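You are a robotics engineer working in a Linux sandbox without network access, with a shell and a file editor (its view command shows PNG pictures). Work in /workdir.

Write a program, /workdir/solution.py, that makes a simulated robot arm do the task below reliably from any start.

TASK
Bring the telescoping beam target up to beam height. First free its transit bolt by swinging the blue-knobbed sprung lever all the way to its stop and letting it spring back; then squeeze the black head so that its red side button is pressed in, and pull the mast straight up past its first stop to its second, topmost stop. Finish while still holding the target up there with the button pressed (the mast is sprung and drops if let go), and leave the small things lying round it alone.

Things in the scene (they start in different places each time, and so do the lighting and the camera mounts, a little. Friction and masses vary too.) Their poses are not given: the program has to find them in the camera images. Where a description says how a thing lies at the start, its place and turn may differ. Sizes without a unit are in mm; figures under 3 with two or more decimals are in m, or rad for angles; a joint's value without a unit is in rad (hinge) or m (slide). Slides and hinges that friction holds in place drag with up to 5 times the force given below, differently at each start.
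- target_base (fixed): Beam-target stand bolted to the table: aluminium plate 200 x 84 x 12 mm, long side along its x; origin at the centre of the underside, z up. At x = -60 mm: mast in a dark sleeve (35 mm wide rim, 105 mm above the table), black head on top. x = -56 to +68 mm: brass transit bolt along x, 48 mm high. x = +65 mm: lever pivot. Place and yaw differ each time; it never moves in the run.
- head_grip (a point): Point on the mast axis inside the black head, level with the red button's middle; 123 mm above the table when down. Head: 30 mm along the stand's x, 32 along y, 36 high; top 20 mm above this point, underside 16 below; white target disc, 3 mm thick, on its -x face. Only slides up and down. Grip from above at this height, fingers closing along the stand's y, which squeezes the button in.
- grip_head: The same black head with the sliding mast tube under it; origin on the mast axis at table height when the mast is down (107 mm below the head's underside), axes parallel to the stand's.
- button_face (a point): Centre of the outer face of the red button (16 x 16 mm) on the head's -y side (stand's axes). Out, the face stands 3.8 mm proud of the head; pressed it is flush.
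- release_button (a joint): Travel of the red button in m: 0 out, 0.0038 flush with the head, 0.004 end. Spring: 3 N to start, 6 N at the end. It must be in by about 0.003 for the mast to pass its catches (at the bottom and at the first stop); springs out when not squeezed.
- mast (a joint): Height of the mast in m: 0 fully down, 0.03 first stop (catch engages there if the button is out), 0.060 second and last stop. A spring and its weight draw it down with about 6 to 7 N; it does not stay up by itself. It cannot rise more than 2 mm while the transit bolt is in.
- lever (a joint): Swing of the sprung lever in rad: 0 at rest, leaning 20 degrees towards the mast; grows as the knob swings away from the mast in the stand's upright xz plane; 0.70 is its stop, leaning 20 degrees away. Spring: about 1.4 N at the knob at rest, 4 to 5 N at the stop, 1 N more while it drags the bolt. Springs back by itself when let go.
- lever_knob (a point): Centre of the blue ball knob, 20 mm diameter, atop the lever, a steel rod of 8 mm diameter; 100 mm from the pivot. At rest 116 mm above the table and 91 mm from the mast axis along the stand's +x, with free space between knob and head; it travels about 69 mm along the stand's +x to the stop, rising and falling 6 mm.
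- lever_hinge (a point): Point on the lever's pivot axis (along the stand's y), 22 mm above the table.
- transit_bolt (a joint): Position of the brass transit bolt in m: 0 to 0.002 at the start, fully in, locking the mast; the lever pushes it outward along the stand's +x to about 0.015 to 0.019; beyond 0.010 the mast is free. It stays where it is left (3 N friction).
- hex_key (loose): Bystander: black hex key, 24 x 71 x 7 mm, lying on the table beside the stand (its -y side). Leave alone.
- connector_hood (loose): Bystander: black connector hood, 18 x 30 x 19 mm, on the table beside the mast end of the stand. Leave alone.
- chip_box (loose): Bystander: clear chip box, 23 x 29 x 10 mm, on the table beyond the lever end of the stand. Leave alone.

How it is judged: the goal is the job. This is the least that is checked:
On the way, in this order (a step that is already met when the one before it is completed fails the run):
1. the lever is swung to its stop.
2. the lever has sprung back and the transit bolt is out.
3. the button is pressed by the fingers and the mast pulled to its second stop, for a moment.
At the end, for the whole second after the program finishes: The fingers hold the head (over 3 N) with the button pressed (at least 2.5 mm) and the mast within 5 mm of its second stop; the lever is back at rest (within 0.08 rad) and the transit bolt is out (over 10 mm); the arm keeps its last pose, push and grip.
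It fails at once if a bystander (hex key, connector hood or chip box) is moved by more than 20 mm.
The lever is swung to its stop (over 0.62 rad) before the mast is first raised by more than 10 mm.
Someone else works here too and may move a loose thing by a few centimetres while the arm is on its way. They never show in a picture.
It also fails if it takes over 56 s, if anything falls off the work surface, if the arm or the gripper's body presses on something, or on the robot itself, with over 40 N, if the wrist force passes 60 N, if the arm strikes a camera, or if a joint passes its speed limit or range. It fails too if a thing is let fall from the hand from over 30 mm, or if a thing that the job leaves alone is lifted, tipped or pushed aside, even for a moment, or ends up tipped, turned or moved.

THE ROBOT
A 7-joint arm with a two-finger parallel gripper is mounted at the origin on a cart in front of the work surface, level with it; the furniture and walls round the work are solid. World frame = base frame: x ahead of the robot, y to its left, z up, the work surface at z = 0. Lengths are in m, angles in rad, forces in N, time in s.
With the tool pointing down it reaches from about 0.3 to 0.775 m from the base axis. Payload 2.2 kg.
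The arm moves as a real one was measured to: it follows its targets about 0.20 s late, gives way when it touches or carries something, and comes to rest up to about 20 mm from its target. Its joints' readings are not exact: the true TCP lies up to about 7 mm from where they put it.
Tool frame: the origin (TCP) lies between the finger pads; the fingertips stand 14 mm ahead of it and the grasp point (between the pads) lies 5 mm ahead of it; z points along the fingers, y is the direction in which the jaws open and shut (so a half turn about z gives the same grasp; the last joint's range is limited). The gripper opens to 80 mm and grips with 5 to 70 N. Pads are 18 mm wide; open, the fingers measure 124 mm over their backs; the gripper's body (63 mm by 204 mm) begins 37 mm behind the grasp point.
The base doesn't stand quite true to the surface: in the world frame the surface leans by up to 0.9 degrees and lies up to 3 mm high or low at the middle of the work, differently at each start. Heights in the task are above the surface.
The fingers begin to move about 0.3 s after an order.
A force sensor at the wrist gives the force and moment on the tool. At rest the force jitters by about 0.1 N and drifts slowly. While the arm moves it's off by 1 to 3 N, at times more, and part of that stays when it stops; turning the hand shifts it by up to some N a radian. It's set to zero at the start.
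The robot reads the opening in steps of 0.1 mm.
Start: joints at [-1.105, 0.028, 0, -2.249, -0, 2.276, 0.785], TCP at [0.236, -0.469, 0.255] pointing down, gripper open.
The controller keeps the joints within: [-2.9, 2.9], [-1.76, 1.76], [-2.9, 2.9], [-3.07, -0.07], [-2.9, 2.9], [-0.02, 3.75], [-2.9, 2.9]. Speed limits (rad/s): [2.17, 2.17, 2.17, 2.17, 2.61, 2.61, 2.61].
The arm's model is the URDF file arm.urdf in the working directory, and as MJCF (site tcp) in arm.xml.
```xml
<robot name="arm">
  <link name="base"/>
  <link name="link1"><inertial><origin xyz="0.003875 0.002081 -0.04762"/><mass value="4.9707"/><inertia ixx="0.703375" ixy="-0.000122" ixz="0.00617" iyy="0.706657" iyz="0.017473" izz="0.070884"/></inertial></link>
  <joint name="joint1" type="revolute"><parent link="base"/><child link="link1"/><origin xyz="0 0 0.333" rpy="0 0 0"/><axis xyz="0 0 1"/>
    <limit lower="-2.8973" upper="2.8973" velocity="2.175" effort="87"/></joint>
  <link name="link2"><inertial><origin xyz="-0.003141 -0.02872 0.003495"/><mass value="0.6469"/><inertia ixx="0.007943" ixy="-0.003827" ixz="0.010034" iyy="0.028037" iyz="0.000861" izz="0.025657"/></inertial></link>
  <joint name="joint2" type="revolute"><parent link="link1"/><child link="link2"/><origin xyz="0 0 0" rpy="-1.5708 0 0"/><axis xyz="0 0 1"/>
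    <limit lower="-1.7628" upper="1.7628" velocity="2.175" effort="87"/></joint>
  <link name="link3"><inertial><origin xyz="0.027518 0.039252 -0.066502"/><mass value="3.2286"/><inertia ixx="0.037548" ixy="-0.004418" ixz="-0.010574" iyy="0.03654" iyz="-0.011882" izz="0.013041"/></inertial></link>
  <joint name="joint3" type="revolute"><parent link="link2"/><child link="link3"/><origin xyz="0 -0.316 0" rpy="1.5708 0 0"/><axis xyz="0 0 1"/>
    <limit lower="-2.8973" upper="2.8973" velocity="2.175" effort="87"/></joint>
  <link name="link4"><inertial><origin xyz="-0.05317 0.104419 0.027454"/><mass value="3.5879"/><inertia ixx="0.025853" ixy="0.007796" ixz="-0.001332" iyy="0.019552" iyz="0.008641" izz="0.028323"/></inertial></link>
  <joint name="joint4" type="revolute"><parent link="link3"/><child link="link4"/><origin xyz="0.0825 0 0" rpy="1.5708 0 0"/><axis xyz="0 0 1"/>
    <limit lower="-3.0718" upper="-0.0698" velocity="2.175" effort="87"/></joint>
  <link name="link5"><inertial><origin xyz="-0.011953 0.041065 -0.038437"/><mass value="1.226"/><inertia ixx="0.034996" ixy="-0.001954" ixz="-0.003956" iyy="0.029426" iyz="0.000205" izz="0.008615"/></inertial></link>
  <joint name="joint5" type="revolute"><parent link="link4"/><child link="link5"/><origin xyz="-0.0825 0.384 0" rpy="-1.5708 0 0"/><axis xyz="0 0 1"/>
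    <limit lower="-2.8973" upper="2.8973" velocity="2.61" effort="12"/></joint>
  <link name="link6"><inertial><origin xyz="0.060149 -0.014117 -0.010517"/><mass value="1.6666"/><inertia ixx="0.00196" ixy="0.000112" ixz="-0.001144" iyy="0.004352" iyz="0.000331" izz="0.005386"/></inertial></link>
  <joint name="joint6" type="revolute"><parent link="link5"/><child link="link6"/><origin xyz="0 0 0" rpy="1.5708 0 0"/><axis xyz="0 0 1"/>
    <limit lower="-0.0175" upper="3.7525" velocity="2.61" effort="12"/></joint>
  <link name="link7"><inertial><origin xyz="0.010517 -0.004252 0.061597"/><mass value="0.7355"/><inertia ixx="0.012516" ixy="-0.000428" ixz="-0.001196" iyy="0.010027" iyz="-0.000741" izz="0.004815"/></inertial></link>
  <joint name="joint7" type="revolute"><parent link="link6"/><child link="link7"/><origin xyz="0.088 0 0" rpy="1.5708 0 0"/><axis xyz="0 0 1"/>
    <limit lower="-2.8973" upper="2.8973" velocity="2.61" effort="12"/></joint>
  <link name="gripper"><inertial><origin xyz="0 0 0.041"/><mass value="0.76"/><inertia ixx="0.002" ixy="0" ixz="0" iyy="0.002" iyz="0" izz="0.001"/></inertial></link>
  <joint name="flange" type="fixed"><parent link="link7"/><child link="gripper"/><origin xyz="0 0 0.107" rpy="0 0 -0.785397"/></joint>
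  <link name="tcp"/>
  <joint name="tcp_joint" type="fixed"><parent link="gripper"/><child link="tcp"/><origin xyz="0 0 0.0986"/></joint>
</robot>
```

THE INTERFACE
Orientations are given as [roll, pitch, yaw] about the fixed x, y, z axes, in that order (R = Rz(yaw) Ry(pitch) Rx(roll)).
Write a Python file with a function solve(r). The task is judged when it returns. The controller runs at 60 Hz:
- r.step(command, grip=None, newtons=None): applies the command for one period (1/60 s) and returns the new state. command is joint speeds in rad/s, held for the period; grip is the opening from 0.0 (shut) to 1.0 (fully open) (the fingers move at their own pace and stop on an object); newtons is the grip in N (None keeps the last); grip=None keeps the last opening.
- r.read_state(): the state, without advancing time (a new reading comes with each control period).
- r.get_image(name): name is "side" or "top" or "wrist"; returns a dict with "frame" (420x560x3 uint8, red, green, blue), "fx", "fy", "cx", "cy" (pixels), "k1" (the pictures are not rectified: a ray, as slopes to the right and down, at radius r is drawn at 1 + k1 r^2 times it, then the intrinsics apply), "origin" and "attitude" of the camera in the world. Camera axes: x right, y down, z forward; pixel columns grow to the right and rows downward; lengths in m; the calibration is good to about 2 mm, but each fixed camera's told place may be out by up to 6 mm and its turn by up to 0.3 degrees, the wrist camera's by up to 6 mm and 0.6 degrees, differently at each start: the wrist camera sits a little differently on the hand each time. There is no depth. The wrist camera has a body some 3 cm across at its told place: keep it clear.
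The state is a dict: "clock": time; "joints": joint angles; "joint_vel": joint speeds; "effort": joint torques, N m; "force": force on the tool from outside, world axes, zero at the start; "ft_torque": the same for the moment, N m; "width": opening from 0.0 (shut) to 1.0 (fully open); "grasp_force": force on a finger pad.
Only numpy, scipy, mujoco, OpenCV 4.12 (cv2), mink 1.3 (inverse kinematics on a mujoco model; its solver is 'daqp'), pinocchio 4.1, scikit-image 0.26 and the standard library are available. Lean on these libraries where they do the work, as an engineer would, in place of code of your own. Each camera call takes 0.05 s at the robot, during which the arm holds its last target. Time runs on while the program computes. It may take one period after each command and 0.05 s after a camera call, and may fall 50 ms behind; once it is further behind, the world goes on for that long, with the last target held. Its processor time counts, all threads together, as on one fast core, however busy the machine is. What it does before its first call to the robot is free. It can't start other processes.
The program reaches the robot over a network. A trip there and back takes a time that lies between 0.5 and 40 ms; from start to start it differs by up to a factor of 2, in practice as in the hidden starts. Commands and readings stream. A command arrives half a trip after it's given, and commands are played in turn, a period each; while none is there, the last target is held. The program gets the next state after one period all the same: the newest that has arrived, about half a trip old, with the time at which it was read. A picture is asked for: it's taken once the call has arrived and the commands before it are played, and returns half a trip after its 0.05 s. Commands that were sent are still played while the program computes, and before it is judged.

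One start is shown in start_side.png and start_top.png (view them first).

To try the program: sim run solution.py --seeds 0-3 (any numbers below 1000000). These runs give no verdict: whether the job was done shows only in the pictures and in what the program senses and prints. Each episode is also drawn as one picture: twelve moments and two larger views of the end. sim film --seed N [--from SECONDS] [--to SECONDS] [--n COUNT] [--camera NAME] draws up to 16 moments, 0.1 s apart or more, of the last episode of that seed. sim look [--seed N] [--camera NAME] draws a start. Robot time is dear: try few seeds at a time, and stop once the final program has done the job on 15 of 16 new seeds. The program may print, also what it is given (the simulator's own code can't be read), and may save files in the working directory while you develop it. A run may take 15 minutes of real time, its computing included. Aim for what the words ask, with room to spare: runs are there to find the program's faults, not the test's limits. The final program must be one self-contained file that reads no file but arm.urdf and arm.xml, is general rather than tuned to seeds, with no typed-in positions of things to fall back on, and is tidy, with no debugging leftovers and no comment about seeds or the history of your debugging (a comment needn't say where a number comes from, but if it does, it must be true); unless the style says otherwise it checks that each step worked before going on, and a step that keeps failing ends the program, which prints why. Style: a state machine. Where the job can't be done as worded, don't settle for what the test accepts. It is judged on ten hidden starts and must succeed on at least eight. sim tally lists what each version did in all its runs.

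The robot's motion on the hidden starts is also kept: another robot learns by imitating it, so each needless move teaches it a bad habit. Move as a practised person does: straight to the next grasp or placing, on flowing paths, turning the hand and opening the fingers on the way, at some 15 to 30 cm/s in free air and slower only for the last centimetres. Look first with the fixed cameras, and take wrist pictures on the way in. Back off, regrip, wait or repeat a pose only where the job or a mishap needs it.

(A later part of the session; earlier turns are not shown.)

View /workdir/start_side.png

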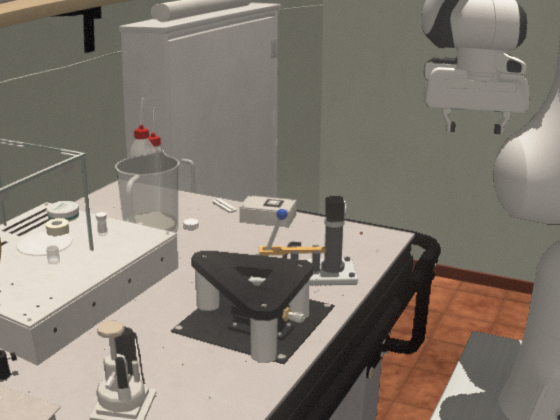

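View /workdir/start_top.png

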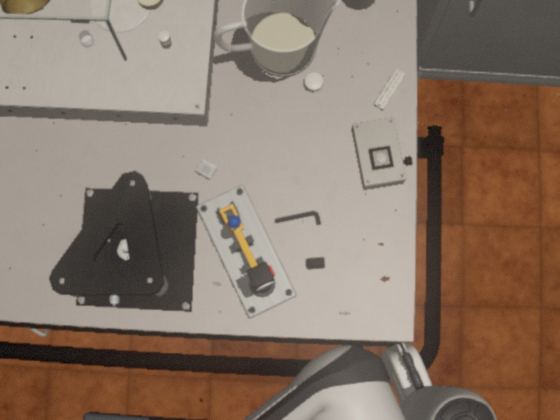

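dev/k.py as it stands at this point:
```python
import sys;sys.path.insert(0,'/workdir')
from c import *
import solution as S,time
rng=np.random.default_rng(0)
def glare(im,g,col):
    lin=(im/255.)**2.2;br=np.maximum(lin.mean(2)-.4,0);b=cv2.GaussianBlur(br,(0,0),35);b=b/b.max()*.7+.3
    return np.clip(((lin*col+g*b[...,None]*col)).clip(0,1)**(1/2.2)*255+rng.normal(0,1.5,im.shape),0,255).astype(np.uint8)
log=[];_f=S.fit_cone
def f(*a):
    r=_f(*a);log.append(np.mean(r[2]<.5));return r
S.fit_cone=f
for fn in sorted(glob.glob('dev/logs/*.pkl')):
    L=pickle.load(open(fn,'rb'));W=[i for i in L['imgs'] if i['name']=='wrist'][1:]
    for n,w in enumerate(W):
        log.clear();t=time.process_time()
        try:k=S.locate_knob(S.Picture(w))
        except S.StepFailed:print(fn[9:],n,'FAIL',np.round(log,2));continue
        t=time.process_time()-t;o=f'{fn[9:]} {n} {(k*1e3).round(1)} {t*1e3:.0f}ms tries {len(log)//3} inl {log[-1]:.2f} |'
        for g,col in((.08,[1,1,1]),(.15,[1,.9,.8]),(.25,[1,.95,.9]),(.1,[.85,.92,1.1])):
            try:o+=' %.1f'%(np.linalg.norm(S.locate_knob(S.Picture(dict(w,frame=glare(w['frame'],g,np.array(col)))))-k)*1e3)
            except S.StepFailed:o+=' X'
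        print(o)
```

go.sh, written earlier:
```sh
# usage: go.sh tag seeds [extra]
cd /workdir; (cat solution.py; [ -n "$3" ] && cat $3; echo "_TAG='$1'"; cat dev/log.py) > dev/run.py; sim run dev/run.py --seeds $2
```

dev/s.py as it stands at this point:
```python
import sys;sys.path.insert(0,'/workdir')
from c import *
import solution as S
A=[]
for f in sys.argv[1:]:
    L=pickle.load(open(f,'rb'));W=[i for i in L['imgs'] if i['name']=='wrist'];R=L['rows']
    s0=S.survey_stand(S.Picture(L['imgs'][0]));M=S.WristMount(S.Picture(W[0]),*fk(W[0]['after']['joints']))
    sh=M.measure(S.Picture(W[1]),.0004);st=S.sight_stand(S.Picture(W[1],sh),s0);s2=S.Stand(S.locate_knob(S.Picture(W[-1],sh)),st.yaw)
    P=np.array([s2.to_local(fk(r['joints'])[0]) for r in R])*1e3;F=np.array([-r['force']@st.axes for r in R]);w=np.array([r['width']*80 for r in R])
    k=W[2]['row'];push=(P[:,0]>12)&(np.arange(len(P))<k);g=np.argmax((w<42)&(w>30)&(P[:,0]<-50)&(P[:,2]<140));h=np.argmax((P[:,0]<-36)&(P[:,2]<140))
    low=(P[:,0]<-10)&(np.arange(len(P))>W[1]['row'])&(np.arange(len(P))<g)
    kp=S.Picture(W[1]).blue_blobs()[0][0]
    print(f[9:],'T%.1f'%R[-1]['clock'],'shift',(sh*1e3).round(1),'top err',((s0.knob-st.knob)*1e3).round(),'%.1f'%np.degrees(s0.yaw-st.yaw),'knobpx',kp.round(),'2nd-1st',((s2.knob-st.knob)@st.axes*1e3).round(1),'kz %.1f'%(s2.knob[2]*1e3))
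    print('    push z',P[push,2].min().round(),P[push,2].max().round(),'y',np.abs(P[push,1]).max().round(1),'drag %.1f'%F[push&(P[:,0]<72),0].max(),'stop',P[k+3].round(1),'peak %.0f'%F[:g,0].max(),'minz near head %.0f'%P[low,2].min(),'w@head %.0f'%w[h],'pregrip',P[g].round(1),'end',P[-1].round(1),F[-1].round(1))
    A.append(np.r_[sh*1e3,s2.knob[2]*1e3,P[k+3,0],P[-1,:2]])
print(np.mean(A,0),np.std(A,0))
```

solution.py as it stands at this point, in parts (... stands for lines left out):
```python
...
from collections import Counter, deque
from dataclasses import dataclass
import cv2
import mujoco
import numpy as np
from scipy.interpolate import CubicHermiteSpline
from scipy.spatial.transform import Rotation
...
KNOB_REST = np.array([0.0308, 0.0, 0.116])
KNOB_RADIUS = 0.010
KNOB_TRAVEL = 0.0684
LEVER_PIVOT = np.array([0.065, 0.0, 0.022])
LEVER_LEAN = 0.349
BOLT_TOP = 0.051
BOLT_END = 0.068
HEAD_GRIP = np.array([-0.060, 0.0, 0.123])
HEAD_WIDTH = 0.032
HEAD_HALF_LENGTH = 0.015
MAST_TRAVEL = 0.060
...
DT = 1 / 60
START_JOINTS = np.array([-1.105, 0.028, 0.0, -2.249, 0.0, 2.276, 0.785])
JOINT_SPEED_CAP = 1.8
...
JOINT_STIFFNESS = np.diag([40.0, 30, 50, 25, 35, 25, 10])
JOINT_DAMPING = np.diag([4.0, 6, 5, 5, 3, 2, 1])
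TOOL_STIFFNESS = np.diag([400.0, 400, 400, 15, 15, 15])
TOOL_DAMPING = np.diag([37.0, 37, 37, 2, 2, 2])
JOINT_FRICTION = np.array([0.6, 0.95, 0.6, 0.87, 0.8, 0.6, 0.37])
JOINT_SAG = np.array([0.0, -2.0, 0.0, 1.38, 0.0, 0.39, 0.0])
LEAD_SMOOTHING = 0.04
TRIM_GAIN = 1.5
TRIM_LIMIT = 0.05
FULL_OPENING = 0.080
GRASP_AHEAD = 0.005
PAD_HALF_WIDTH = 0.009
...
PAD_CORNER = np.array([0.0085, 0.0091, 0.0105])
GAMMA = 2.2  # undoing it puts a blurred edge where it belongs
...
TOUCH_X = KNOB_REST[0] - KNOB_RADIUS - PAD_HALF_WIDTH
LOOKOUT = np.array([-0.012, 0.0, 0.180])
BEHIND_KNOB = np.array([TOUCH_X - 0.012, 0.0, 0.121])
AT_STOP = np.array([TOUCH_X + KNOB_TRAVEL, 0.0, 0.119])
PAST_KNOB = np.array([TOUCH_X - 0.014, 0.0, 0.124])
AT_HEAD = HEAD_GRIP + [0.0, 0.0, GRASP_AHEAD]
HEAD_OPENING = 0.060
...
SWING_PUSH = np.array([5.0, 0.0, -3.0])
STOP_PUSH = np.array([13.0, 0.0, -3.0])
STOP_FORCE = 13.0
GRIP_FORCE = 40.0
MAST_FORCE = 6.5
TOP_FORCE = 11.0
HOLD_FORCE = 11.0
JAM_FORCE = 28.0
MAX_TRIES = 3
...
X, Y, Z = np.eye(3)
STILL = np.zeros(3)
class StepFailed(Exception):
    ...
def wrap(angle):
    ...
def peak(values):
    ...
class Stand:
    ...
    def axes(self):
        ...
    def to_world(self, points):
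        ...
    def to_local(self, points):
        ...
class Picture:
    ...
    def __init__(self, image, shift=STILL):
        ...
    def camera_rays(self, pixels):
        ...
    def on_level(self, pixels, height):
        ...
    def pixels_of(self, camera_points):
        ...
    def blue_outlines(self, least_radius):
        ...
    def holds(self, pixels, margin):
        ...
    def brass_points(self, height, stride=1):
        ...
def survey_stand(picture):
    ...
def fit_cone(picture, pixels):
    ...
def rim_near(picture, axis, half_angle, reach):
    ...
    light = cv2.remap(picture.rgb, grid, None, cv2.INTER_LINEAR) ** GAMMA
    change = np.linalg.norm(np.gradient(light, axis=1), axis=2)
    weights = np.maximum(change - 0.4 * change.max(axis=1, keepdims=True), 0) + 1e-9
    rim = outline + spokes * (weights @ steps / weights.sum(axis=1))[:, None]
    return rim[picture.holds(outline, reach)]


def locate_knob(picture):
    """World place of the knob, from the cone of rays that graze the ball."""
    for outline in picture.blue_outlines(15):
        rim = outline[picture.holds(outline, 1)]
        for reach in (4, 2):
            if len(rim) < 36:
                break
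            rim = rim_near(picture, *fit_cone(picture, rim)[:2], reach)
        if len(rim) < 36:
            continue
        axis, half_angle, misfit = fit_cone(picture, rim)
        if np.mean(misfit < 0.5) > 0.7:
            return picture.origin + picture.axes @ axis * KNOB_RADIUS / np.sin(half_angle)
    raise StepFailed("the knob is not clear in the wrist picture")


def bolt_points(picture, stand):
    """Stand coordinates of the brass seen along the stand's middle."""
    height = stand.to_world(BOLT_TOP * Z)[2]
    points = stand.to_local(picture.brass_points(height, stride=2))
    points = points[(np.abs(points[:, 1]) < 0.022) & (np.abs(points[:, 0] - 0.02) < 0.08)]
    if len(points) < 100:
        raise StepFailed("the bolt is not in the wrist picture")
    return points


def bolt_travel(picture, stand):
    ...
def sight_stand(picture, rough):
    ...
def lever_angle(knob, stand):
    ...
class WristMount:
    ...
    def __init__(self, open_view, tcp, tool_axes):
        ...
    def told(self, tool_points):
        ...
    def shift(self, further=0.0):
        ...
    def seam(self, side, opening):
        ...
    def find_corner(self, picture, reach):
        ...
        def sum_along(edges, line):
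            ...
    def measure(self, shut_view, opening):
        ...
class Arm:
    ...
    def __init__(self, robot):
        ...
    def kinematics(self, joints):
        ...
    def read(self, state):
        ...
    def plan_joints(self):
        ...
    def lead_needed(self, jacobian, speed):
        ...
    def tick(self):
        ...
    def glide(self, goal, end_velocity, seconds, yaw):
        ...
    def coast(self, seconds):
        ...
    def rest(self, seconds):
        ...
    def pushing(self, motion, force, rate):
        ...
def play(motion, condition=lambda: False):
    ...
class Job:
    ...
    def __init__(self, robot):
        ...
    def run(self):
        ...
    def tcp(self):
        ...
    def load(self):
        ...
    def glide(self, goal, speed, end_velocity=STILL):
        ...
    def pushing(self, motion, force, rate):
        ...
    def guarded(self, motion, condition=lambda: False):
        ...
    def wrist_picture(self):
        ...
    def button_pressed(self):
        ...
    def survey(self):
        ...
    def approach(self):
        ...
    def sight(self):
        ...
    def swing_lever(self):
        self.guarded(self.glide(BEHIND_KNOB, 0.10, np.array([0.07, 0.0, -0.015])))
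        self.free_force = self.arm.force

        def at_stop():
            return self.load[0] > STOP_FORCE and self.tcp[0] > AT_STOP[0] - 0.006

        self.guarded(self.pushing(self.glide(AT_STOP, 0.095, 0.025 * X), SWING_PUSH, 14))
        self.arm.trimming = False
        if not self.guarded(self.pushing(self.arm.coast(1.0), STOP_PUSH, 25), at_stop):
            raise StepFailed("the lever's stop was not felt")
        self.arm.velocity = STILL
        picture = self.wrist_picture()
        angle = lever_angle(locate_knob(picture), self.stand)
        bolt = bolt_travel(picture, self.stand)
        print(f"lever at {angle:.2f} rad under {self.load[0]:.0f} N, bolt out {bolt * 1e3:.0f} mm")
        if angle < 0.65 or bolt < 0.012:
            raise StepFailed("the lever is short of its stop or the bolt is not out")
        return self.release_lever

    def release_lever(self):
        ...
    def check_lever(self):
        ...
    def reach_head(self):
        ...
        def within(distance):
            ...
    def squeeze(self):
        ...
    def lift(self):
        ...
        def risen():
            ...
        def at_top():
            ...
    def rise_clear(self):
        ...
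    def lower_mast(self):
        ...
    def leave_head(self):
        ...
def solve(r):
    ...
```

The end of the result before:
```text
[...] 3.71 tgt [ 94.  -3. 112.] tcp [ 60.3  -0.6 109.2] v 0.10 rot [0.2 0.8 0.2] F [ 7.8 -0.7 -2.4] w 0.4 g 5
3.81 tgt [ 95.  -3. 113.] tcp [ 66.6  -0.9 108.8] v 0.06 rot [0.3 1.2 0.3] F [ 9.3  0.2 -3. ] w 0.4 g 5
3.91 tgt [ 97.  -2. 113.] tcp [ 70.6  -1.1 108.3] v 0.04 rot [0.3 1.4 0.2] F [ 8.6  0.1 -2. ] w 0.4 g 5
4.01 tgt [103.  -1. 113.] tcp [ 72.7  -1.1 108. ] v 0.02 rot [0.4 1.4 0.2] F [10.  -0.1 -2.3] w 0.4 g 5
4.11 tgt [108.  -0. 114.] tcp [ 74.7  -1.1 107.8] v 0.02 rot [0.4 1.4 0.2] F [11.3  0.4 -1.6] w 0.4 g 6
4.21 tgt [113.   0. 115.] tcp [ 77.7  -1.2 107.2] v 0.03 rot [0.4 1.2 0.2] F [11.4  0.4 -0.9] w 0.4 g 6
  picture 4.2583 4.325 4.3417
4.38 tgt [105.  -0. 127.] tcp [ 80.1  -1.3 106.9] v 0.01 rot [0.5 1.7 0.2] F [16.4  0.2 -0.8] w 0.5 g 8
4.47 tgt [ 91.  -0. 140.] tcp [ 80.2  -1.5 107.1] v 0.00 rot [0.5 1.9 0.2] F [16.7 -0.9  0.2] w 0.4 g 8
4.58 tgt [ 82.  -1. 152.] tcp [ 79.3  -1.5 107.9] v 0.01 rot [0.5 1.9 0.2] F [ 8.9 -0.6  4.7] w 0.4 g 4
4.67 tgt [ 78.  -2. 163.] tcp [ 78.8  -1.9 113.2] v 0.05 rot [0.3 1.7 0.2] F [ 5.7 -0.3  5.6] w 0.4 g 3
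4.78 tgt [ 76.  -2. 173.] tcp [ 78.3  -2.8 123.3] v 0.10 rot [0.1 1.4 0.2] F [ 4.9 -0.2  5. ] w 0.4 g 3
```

```bash
cd /workdir; python3 - <<'E'
s=open('solution.py').read()
a=s.index("def locate_knob");b=s.index("def bolt_points")
s=s[:a]+'''def fit_ball(picture, outline):
    """World place of a knob with roughly this outline, and the share of its rim that fits."""
    rim = outline[picture.holds(outline, 1)]
    for reach in (4, 3, 2):
        if len(rim) >= 36:
            rim = rim_near(picture, *fit_cone(picture, rim)[:2], reach)
    if len(rim) < 36:
        return picture.origin, 0.0
    axis, half_angle, misfit = fit_cone(picture, rim)
    centre = picture.origin + picture.axes @ axis * KNOB_RADIUS / np.sin(half_angle)
    return centre, np.mean(misfit < 0.7)


def locate_knob(picture):
    """World place of the knob, from the cone of rays that graze the ball."""
    best, best_share = None, 0.65
    for outline in picture.blue_outlines(15):
        centre, share = fit_ball(picture, outline)
        if share > best_share and abs(centre[2] - KNOB_REST[2]) < 0.02:
            best, best_share = centre, share
        if best_share > 0.9:
            break
    if best is None:
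        raise StepFailed("the knob is not clear in the wrist picture")
    return best


'''+s[b:]
open('solution.py','w').write(s)
E
sed -i 's/r\[2\]<.5/r[2]<.7/; s#len(log)//3#len(log)//4#' dev/k.py; python3 dev/k.py
cat > dev/k2.py <<'E'
exec(open('dev/k.py').read().split('log=[]')[0])
for fn in sorted(glob.glob('dev/logs/[rf]*.pkl')):
    L=pickle.load(open(fn,'rb'));W=[i for i in L['imgs'] if i['name']=='wrist'];s0=S.survey_stand(S.Picture(L['imgs'][0]));o=fn[9:]
    for g,col in((0,[1,1,1]),(.08,[1,1,1]),(.15,[1,.9,.8]),(.1,[.85,.92,1.1])):
        G=lambda w:S.Picture(dict(w,frame=glare(w['frame'],g,np.array(col))))
        try:
            sh=S.WristMount(G(W[0]),*fk(W[0]['after']['joints'])).measure(G(W[1]),.0004);o+=' | %.1f'%(sh[2]*1e3)
            st=S.sight_stand(G(W[1]),s0);o+=' yaw %.1f'%np.degrees(st.yaw);o+=' b %.0f'%(S.bolt_travel(G(W[2]),st)*1e3)
        except S.StepFailed as e:o+=' X '+str(e)
    print(o)
E
python3 dev/k2.py
```

```text
e1_26192998.pkl 0 FAIL []
e1_26192998.pkl 1 [ 551.  -293.7  117.3] 6ms tries 1 inl 0.97 | 0.1 0.2 0.4 0.1
e1_26192998.pkl 2 [ 551.4 -296.1  118.6] 25ms tries 5 inl 0.85 | 0.0 0.0 0.1 0.1
e1_26192998.pkl 3 [ 551.3 -295.9  118.2] 25ms tries 5 inl 0.85 | 0.2 0.1 0.0 0.3
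e1_26192998.pkl 4 [ 551.3 -294.5  118.2] 6ms tries 1 inl 0.92 | 0.3 0.3 0.4 0.1
e1_26192998.pkl 5 [ 551.4 -294.6  118.3] 14ms tries 3 inl 0.90 | 0.1 0.0 0.2 0.1
e1_26192998.pkl 6 [ 551.2 -293.8  118.1] 35ms tries 5 inl 0.89 | 0.0 0.1 0.0 0.0
e1_26192998.pkl 7 [ 551.2 -293.8  118.1] 5ms tries 1 inl 0.93 | 0.0 0.1 0.1 0.1
e1_29642765.pkl 0 FAIL []
e1_29642765.pkl 1 [ 562.2 -196.7  119.1] 5ms tries 1 inl 0.99 | 0.1 0.1 0.3 0.4
e1_29642765.pkl 2 [ 563.2 -199.5  117.9] 24ms tries 5 inl 0.85 | 0.1 0.6 0.4 0.4
e1_29642765.pkl 3 [ 563.3 -199.3  118.4] 6ms tries 1 inl 0.90 | 0.0 0.2 0.1 0.3
e1_29642765.pkl 4 [ 563.3 -198.3  119. ] 5ms tries 1 inl 0.94 | 0.0 0.2 0.2 0.1
e1_29642765.pkl 5 [ 563.3 -198.3  119. ] 6ms tries 1 inl 0.94 | 0.0 0.0 0.1 0.3
e1_29642765.pkl 6 [ 563.3 -197.8  119.2] 5ms tries 1 inl 0.97 | 0.0 0.0 0.1 0.1
e1_29642765.pkl 7 [ 563.3 -197.8  119.2] 5ms tries 1 inl 0.97 | 0.0 0.0 0.1 0.1
f1_27873016.pkl 0 [ 492.8 -281.4  125.9] 9ms tries 1 inl 0.92 | 0.0 0.2 0.2 0.6
f1_27873016.pkl 1 [ 494.5 -281.3  126.8] 6ms tries 1 inl 0.99 | 0.1 0.1 0.0 0.2
f1_27873016.pkl 2 [ 560.8 -264.6  125.6] 5ms tries 1 inl 0.97 | 0.0 0.0 0.0 0.0
f1_27873016.pkl 3 [ 493.1 -281.1  126.1] 6ms tries 1 inl 0.93 | 0.1 0.0 0.1 0.1
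f1_27873016.pkl 4 [ 493.3 -281.9  126. ] 11ms tries 2 inl 1.00 | 0.0 0.1 0.0 0.1
f1_27873016.pkl 5 [ 493.3 -281.7  126. ] 6ms tries 1 inl 1.00 | 0.0 0.1 0.0 0.0
f1_27873016.pkl 6 [ 493.2 -281.6  126. ] 6ms tries 1 inl 0.99 | 0.0 0.1 0.1 0.0
f2_27102854.pkl 0 [ 543.1 -214.5  121.9] 5ms tries 1 inl 1.00 | 0.0 0.0 0.0 0.1
f2_27102854.pkl 1 [ 611.7 -200.3  123.2] 5ms tries 1 inl 0.99 | 0.0 0.0 0.0 0.0
f2_27102854.pkl 2 [ 543.2 -213.9  122.3] 5ms tries 1 inl 0.99 | 0.0 0.0 0.1 0.1
f2_27102854.pkl 3 [ 543.3 -213.9  122.2] 6ms tries 1 inl 0.97 | 0.0 0.0 0.0 0.1
r1_26192998.pkl 0 [ 551.  -294.   117.2] 6ms tries 1 inl 0.93 | 0.0 0.1 0.2 0.0
r1_26192998.pkl 1 [ 551.3 -294.8  117.9] 23ms tries 5 inl 0.86 | 0.1 0.0 0.1 0.0
r1_26192998.pkl 2 [ 618.6 -309.5  118.8] 5ms tries 1 inl 0.97 | 0.0 0.0 0.0 0.0
r1_26192998.pkl 3 [ 550.  -293.5  118. ] 6ms tries 1 inl 0.92 | 0.1 0.1 0.0 0.1
r1_26192998.pkl 4 [ 551.2 -293.6  118. ] 5ms tries 1 inl 0.93 | 0.0 0.0 0.1 0.1
r2_26002916.pkl 0 [ 517.6 -273.2  118.3] 6ms tries 1 inl 0.99 | 0.0 0.1 0.1 0.1
r2_26002916.pkl 1 [ 582.7 -246.3  119.9] 6ms tries 1 inl 1.00 | 0.0 0.0 0.0 0.0
r2_26002916.pkl 2 [ 518.  -272.5  118.4] 6ms tries 1 inl 0.99 | 0.0 0.0 0.0 0.0
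r2_26192998.pkl 0 [ 551.5 -294.6  117.8] 5ms tries 1 inl 0.96 | 0.1 0.1 0.1 0.3
r2_26192998.pkl 1 [ 618.5 -309.4  118.6] 5ms tries 1 inl 0.96 | 0.0 0.0 0.0 0.0
r2_26192998.pkl 2 [ 550.3 -293.7  118. ] 6ms tries 1 inl 0.97 | 0.0 0.0 0.1 0.0
r3_25632973.pkl 0 [ 493.7 -260.2  115.1] 6ms tries 1 inl 0.93 | 0.0 0.1 0.1 0.2
r3_25632973.pkl 1 [ 563.1 -256.2  115.4] 6ms tries 1 inl 0.99 | 0.0 0.0 0.0 0.0
r3_25632973.pkl 2 [ 493.5 -259.5  115.2] 5ms tries 1 inl 0.96 | 0.0 0.0 0.1 0.1
r3_26002916.pkl 0 [ 517.6 -273.2  118.3] 5ms tries 1 inl 0.99 | 0.0 0.1 0.2 0.1
r3_26002916.pkl 1 [ 582.7 -246.4  119.7] 5ms tries 1 inl 0.99 | 0.0 0.0 0.0 0.1
r3_26002916.pkl 2 [ 518.  -272.6  118.4] 6ms tries 1 inl 1.00 | 0.0 0.1 0.0 0.1
r3_29362757.pkl 0 [ 566.3 -249.2  116.4] 5ms tries 1 inl 0.94 | 0.2 0.0 0.2 0.5
r3_29362757.pkl 1 [ 635.6 -240.8  116.7] 11ms tries 2 inl 0.97 | 0.0 0.1 0.0 0.0
r3_29362757.pkl 2 [ 566.3 -249.3  116.9] 5ms tries 1 inl 1.00 | 0.0 0.0 0.0 0.0
r4_26272474.pkl 0 [ 621.4 -226.2  122.3] 11ms tries 2 inl 0.97 | 0.0 X 0.1 0.3
r4_26272474.pkl 1 [ 689.7 -228.6  123.1] 6ms tries 1 inl 0.96 | 0.0 0.0 0.0 0.0
r4_26272474.pkl 2 [ 621.  -226.8  122.3] 6ms tries 1 inl 0.96 | 0.2 20.9 0.0 0.2
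r4_26272474.pkl 3 [ 621.1 -226.9  122.4] 11ms tries 2 inl 0.99 | 0.0 X 3.3 0.3
r4_26272474.pkl 4 [ 621.1 -226.9  122.5] 11ms tries 2 inl 0.99 | 0.0 26.1 0.0 0.3
f1_27873016.pkl | 3.7 yaw 16.3 b 1 | 3.8 yaw 16.4 b 1 | 3.9 yaw 16.4 b 1 | 3.8 yaw 16.2 b 1
f2_27102854.pkl | 1.2 yaw 14.2 b 22 | 1.3 yaw 14.2 b 22 | 1.3 yaw 14.3 b 22 | 1.3 yaw 14.3 b 22
r1_26192998.pkl | -1.9 yaw -10.6 b 6 | -1.8 yaw -10.5 b 6 | -1.8 yaw -10.6 b 6 | -1.8 yaw -10.5 b 6
r2_26002916.pkl | 2.2 yaw 24.6 b 22 | 2.2 yaw 24.5 b 22 | 2.2 yaw 24.5 b 22 | 2.2 yaw 24.7 b 22
r2_26192998.pkl | -1.9 yaw -10.5 b 22 | -1.8 yaw -10.5 b 22 | -1.8 yaw -10.6 b 21 | -1.8 yaw -10.6 b 21
r3_25632973.pkl | -1.1 yaw 5.0 b 22 | -1.1 yaw 5.1 b 22 | -1.1 yaw 5.1 b 21 | -1.0 yaw 5.1 b 21
r3_26002916.pkl | 2.2 yaw 24.6 b 22 | 2.2 yaw 24.6 b 22 | 2.2 yaw 24.6 b 22 | 2.2 yaw 24.7 b 22
r3_29362757.pkl | -4.2 yaw 9.8 b 20 | -4.2 yaw 9.8 b 20 | -4.2 yaw 9.8 b 21 | -4.2 yaw 9.9 b 20
r4_26272474.pkl | 1.5 yaw -0.1 b 21 | 1.6 yaw -0.0 b 21 | 1.6 yaw 0.2 b 20 | 1.6 yaw 0.0 b 21
```

```bash
cd /workdir; sed -i 's/abs(centre\[2\] - KNOB_REST\[2\]) < 0.02:/abs(centre[2] - KNOB_REST[2]) < 0.015:/; s/bolt < 0.012/bolt < 0.013/' solution.py
sed -i 's/kp=S.Picture(W\[1\]).blue_blobs()\[0\]\[0\]/kp=next(S.Picture(W[1]).blue_outlines(15)).mean(0)/' dev/s.py
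for s in 2000 1 125; do bash dev/go.sh r5 $s; done; python3 dev/s.py dev/logs/r5*
```

```text
seed 2000: ran (8.91 s)
  peaks (forces smoothed over 0.04 s; joint_speed as a share of its limit): {'wrist_N': 19.21, 'joint_speed': 0.32}
  printed:
    lever at 0.70 rad under 13 N, bolt out 21 mm
    lever back at -0.01 rad
    mast up 60.5 mm under 12 N, fingers 31.7 mm apart
    done: holding the target at its top stop
    /workdir/dev/logs/r5_26272474.pkl
seed 2000 drawn, picture: /workdir/pics/film_22_2000.png
1 run
seed 1: ran (8.94 s)
  peaks (forces smoothed over 0.04 s; joint_speed as a share of its limit): {'wrist_N': 16.9, 'joint_speed': 0.42}
  printed:
    lever at 0.72 rad under 13 N, bolt out 21 mm
    lever back at 0.01 rad
    mast up 60.4 mm under 12 N, fingers 31.6 mm apart
    done: holding the target at its top stop
    /workdir/dev/logs/r5_29642765.pkl
seed 1 drawn, picture: /workdir/pics/film_23_1.png
1 run
seed 125: ran (8.58 s)
  peaks (forces smoothed over 0.04 s; joint_speed as a share of its limit): {'wrist_N': 18.33, 'joint_speed': 0.32}
  printed:
    lever at 0.70 rad under 13 N, bolt out 22 mm
    lever back at -0.00 rad
    mast up 60.5 mm under 12 N, fingers 31.6 mm apart
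    done: holding the target at its top stop
    /workdir/dev/logs/r5_27273073.pkl
seed 125 drawn, picture: /workdir/pics/film_24_125.png
1 run
r5_26272474.pkl T7.6 shift [ 0.2 -1.7  1.5] top err [ 1.  7. -4.] -5.5 knobpx [268. 146.] 2nd-1st [-1.1  0.8  0.1] kz 120.2
    push z 117.0 125.0 y 3.4 drag 7.6 stop [ 83.   -3.4 121.5] peak 17 minz near head 119 w@head 59 pregrip [-58.8   0.2 127.8] end [-58.7   3.  188.2] [-1.9  1.4 11.8]
r5_27273073.pkl T7.3 shift [-3.3 -0.8  0.6] top err [-6.  2. -2.] -2.9 knobpx [246. 128.] 2nd-1st [-0.5 -0.1  0.5] kz 118.0
    push z 117.0 123.0 y 1.3 drag 6.4 stop [ 83.2  -1.2 119. ] peak 18 minz near head 120 w@head 59 pregrip [-57.7   0.  128.1] end [-58.    1.7 188.6] [-0.1  0.5 12.5]
r5_29642765.pkl T7.6 shift [ 2.8 -3.4  0. ] top err [-5. 11. -1.] 1.6 knobpx [262. 160.] 2nd-1st [0.7 0.4 0.9] kz 118.2
    push z 117.0 124.0 y 3.5 drag 4.4 stop [ 83.7  -3.4 118.7] peak 15 minz near head 119 w@head 58 pregrip [-60.1  -0.1 127.8] end [-59.7   1.6 188.3] [-1.9  1.8 11.7]
[ -0.095   -1.9952   0.7235 118.8218  83.2614 -58.7801   2.0632] [2.5142 1.0879 0.6286 1.0005 0.2933 0.7062 0.6509]
```

```bash
cd /workdir; sim run solution.py --seeds 3000-3007 | grep -v drawn
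```

```text
seed 3000: ran (8.51 s)
  peaks (forces smoothed over 0.04 s; joint_speed as a share of its limit): {'wrist_N': 18.82, 'joint_speed': 0.29}
  printed:
    lever at 0.69 rad under 14 N, bolt out 21 mm
    lever back at -0.01 rad
    mast up 60.5 mm under 13 N, fingers 31.6 mm apart
    done: holding the target at its top stop
seed 3001: ran (8.22 s)
  peaks (forces smoothed over 0.04 s; joint_speed as a share of its limit): {'wrist_N': 16.09, 'joint_speed': 0.34}
  printed:
    lever at 0.70 rad under 15 N, bolt out 19 mm
    lever back at 0.01 rad
    mast up 60.4 mm under 11 N, fingers 31.6 mm apart
    done: holding the target at its top stop
seed 3002: ran (8.6 s)
  peaks (forces smoothed over 0.04 s; joint_speed as a share of its limit): {'wrist_N': 17.94, 'joint_speed': 0.32}
  printed:
    lever at 0.70 rad under 13 N, bolt out 22 mm
    lever back at -0.00 rad
    mast up 60.5 mm under 12 N, fingers 31.6 mm apart
    done: holding the target at its top stop
seed 3003: ran (8.54 s)
  peaks (forces smoothed over 0.04 s; joint_speed as a share of its limit): {'wrist_N': 18.29, 'joint_speed': 0.29}
  printed:
    lever at 0.71 rad under 13 N, bolt out 22 mm
    lever back at 0.01 rad
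    mast up 60.5 mm under 12 N, fingers 31.7 mm apart
    done: holding the target at its top stop
seed 3004: ran (8.96 s)
  peaks (forces smoothed over 0.04 s; joint_speed as a share of its limit): {'wrist_N': 18.25, 'joint_speed': 0.25}
  printed:
    lever at 0.69 rad under 13 N, bolt out 21 mm
    lever back at -0.03 rad
    mast up 60.4 mm under 12 N, fingers 31.7 mm apart
    done: holding the target at its top stop
seed 3005: ran (8.56 s)
  peaks (forces smoothed over 0.04 s; joint_speed as a share of its limit): {'wrist_N': 18.0, 'joint_speed': 0.28}
  printed:
    lever at 0.71 rad under 14 N, bolt out 22 mm
    lever back at -0.00 rad
    mast up 60.5 mm under 13 N, fingers 31.6 mm apart
    done: holding the target at its top stop
seed 3006: ran (8.23 s)
  peaks (forces smoothed over 0.04 s; joint_speed as a share of its limit): {'wrist_N': 18.7, 'joint_speed': 0.34}
  printed:
    lever at 0.71 rad under 14 N, bolt out 21 mm
    lever back at 0.00 rad
    mast up 60.4 mm under 12 N, fingers 31.6 mm apart
    done: holding the target at its top stop
seed 3007: ran (8.72 s)
  peaks (forces smoothed over 0.04 s; joint_speed as a share of its limit): {'wrist_N': 18.54, 'joint_speed': 0.23}
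  printed:
    lever at 0.70 rad under 14 N, bolt out 22 mm
    lever back at -0.01 rad
    mast up 60.5 mm under 12 N, fingers 31.7 mm apart
    done: holding the target at its top stop
8 run
```

```bash
cd /workdir; sim run solution.py --seeds 3008-3015 | grep -v drawn; sim tally solution.py; python3 -c "
import cv2,glob,numpy as np
I=[cv2.resize(cv2.imread(sorted(glob.glob(f'pics/film_*_{s}.png'))[-1])[675:],None,fx=.45,fy=.45,interpolation=cv2.INTER_AREA) for s in range(3000,3016)]
cv2.imwrite('dev/m.png',np.vstack([np.hstack(I[i:i+4]) for i in range(0,16,4)]))"; awk 'length>100' solution.py; grep -n -i 'seed\|debug' solution.py
```

View /workdir/dev/m.png

```text
seed 3008: ran (8.82 s)
  peaks (forces smoothed over 0.04 s; joint_speed as a share of its limit): {'wrist_N': 18.11, 'joint_speed': 0.25}
  printed:
    lever at 0.71 rad under 14 N, bolt out 23 mm
    lever back at -0.00 rad
    mast up 60.5 mm under 12 N, fingers 31.7 mm apart
    done: holding the target at its top stop
seed 3009: ran (8.52 s)
  peaks (forces smoothed over 0.04 s; joint_speed as a share of its limit): {'wrist_N': 17.75, 'joint_speed': 0.25}
  printed:
    lever at 0.71 rad under 13 N, bolt out 21 mm
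    lever back at 0.00 rad
    mast up 60.5 mm under 12 N, fingers 31.7 mm apart
    done: holding the target at its top stop
seed 3010: ran (8.49 s)
  peaks (forces smoothed over 0.04 s; joint_speed as a share of its limit): {'wrist_N': 19.39, 'joint_speed': 0.25}
  printed:
    lever at 0.71 rad under 13 N, bolt out 21 mm
    lever back at -0.00 rad
    mast up 60.5 mm under 12 N, fingers 31.7 mm apart
    done: holding the target at its top stop
seed 3011: ran (8.41 s)
  peaks (forces smoothed over 0.04 s; joint_speed as a share of its limit): {'wrist_N': 19.89, 'joint_speed': 0.27}
  printed:
    lever at 0.70 rad under 13 N, bolt out 22 mm
    lever back at -0.01 rad
    mast up 60.5 mm under 12 N, fingers 31.7 mm apart
    done: holding the target at its top stop
seed 3012: ran (8.23 s)
  peaks (forces smoothed over 0.04 s; joint_speed as a share of its limit): {'wrist_N': 18.55, 'joint_speed': 0.26}
  printed:
    lever at 0.70 rad under 13 N, bolt out 21 mm
    lever back at -0.01 rad
    mast up 60.4 mm under 11 N, fingers 31.7 mm apart
    done: holding the target at its top stop
seed 3013: ran (8.22 s)
  peaks (forces smoothed over 0.04 s; joint_speed as a share of its limit): {'wrist_N': 18.44, 'joint_speed': 0.28}
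  printed:
    lever at 0.70 rad under 13 N, bolt out 21 mm
    lever back at -0.01 rad
    mast up 60.5 mm under 11 N, fingers 31.7 mm apart
    done: holding the target at its top stop
seed 3014: ran (8.17 s)
  peaks (forces smoothed over 0.04 s; joint_speed as a share of its limit): {'wrist_N': 17.35, 'joint_speed': 0.5}
  printed:
    lever at 0.71 rad under 13 N, bolt out 21 mm
    lever back at -0.00 rad
    mast up 60.4 mm under 12 N, fingers 31.7 mm apart
    done: holding the target at its top stop
seed 3015: ran (8.51 s)
  peaks (forces smoothed over 0.04 s; joint_speed as a share of its limit): {'wrist_N': 19.26, 'joint_speed': 0.27}
  printed:
    lever at 0.70 rad under 13 N, bolt out 21 mm
    lever back at 0.01 rad
    mast up 60.5 mm under 12 N, fingers 31.6 mm apart
    done: holding the target at its top stop
8 run
version 1, dev/cap.py: 2 runs, on seeds 1-2; peak wrist force 0 N, highest fall 0 mm, largest shift of a thing to be left alone 0 mm
version 2, dev/run.py: 2 runs, on seeds 1-2; peak wrist force 2 N, highest fall 0 mm, largest shift of a thing to be left alone 0 mm
version 3, dev/run.py: 1 runs, on seeds 2; peak wrist force 24 N, highest fall 0 mm, largest shift of a thing to be left alone 0 mm
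version 4, dev/run.py: 2 runs, on seeds 2-3; peak wrist force 15 N, highest fall 0 mm, largest shift of a thing to be left alone 0 mm
version 5, dev/run.py: 3 runs, on seeds 3-5; peak wrist force 19 N, highest fall 0 mm, largest shift of a thing to be left alone 0 mm
version 6, dev/run.py: 1 runs, on seeds 6; peak wrist force 18 N, highest fall 0 mm, largest shift of a thing to be left alone 0 mm
version 7, dev/run.py: 1 runs, on seeds 7; peak wrist force 35 N, highest fall 0 mm, largest shift of a thing to be left alone 0 mm
version 8, solution.py: 8 runs, on seeds 2000-2007; peak wrist force 19 N, highest fall 0 mm, largest shift of a thing to be left alone 0 mm
version 9, dev/run.py: 1 runs, on seeds 2000; peak wrist force 18 N, highest fall 0 mm, largest shift of a thing to be left alone 0 mm
version 10, dev/run.py: 3 runs, on seeds 1,125,2000; peak wrist force 19 N, highest fall 0 mm, largest shift of a thing to be left alone 0 mm
version 11, solution.py as it stands: 16 runs, on seeds 3000-3015; peak wrist force 20 N, highest fall 0 mm, largest shift of a thing to be left alone 0 mm
        return np.all((pixels > margin) & (pixels < np.array(self.rgb.shape[1::-1]) - 1 - margin), 1)
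```

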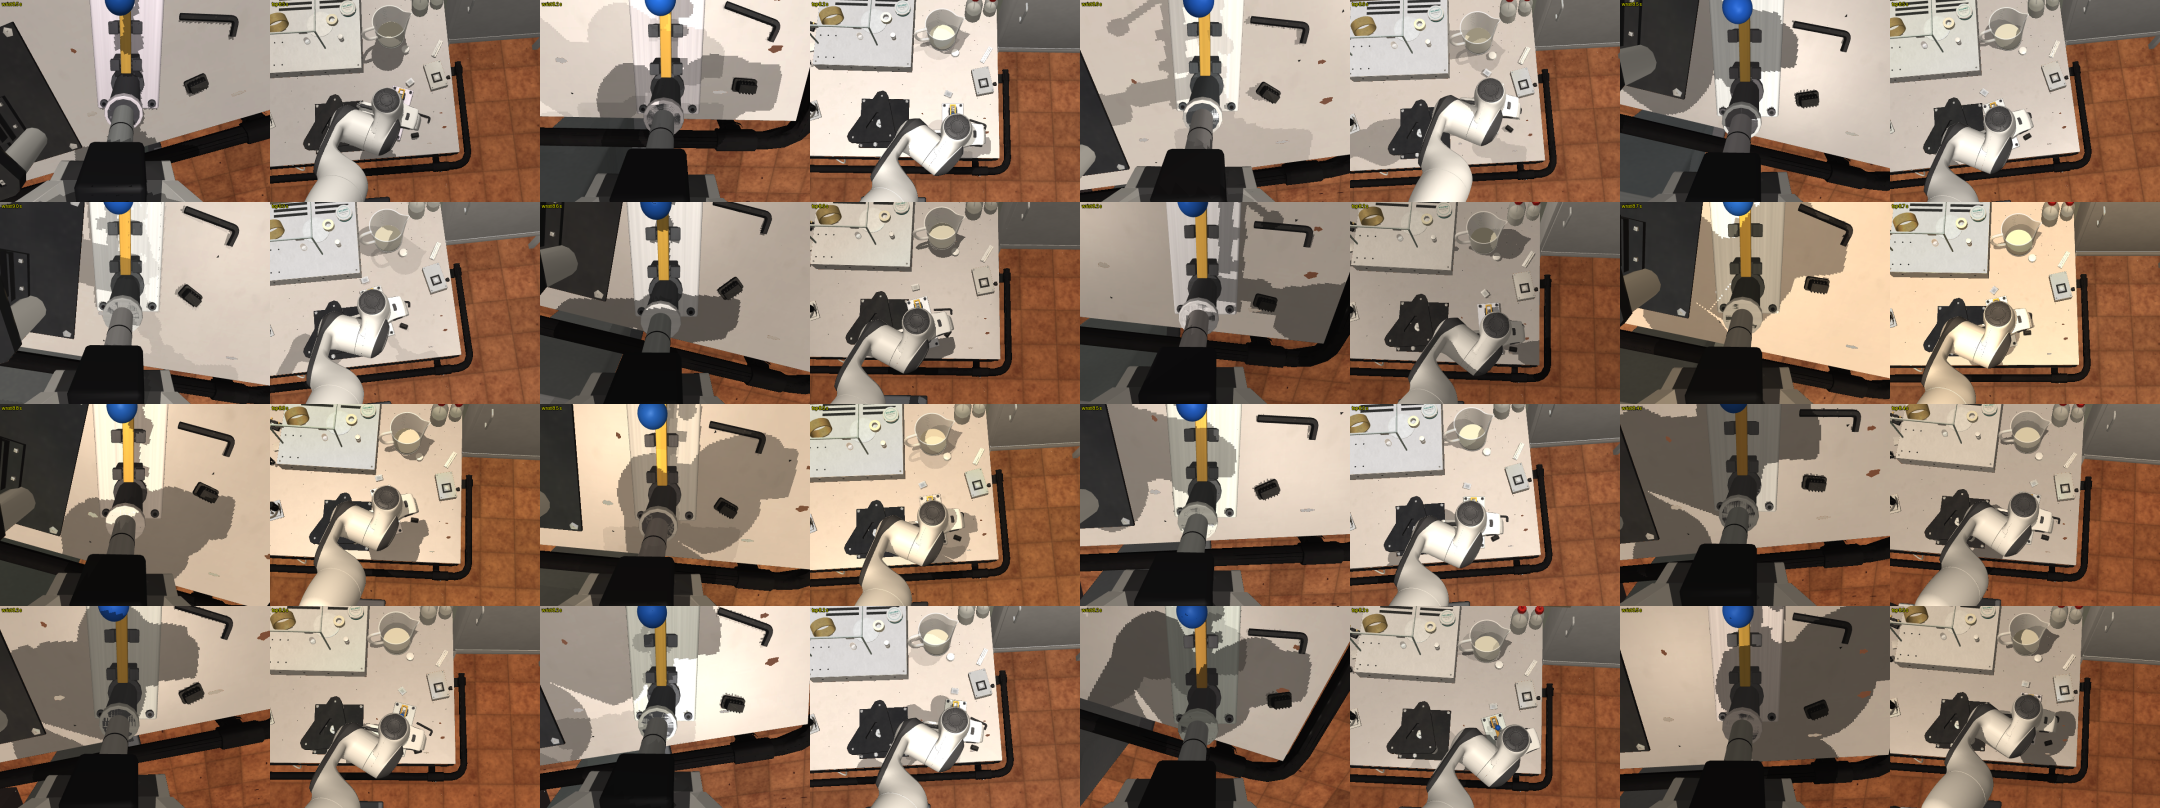

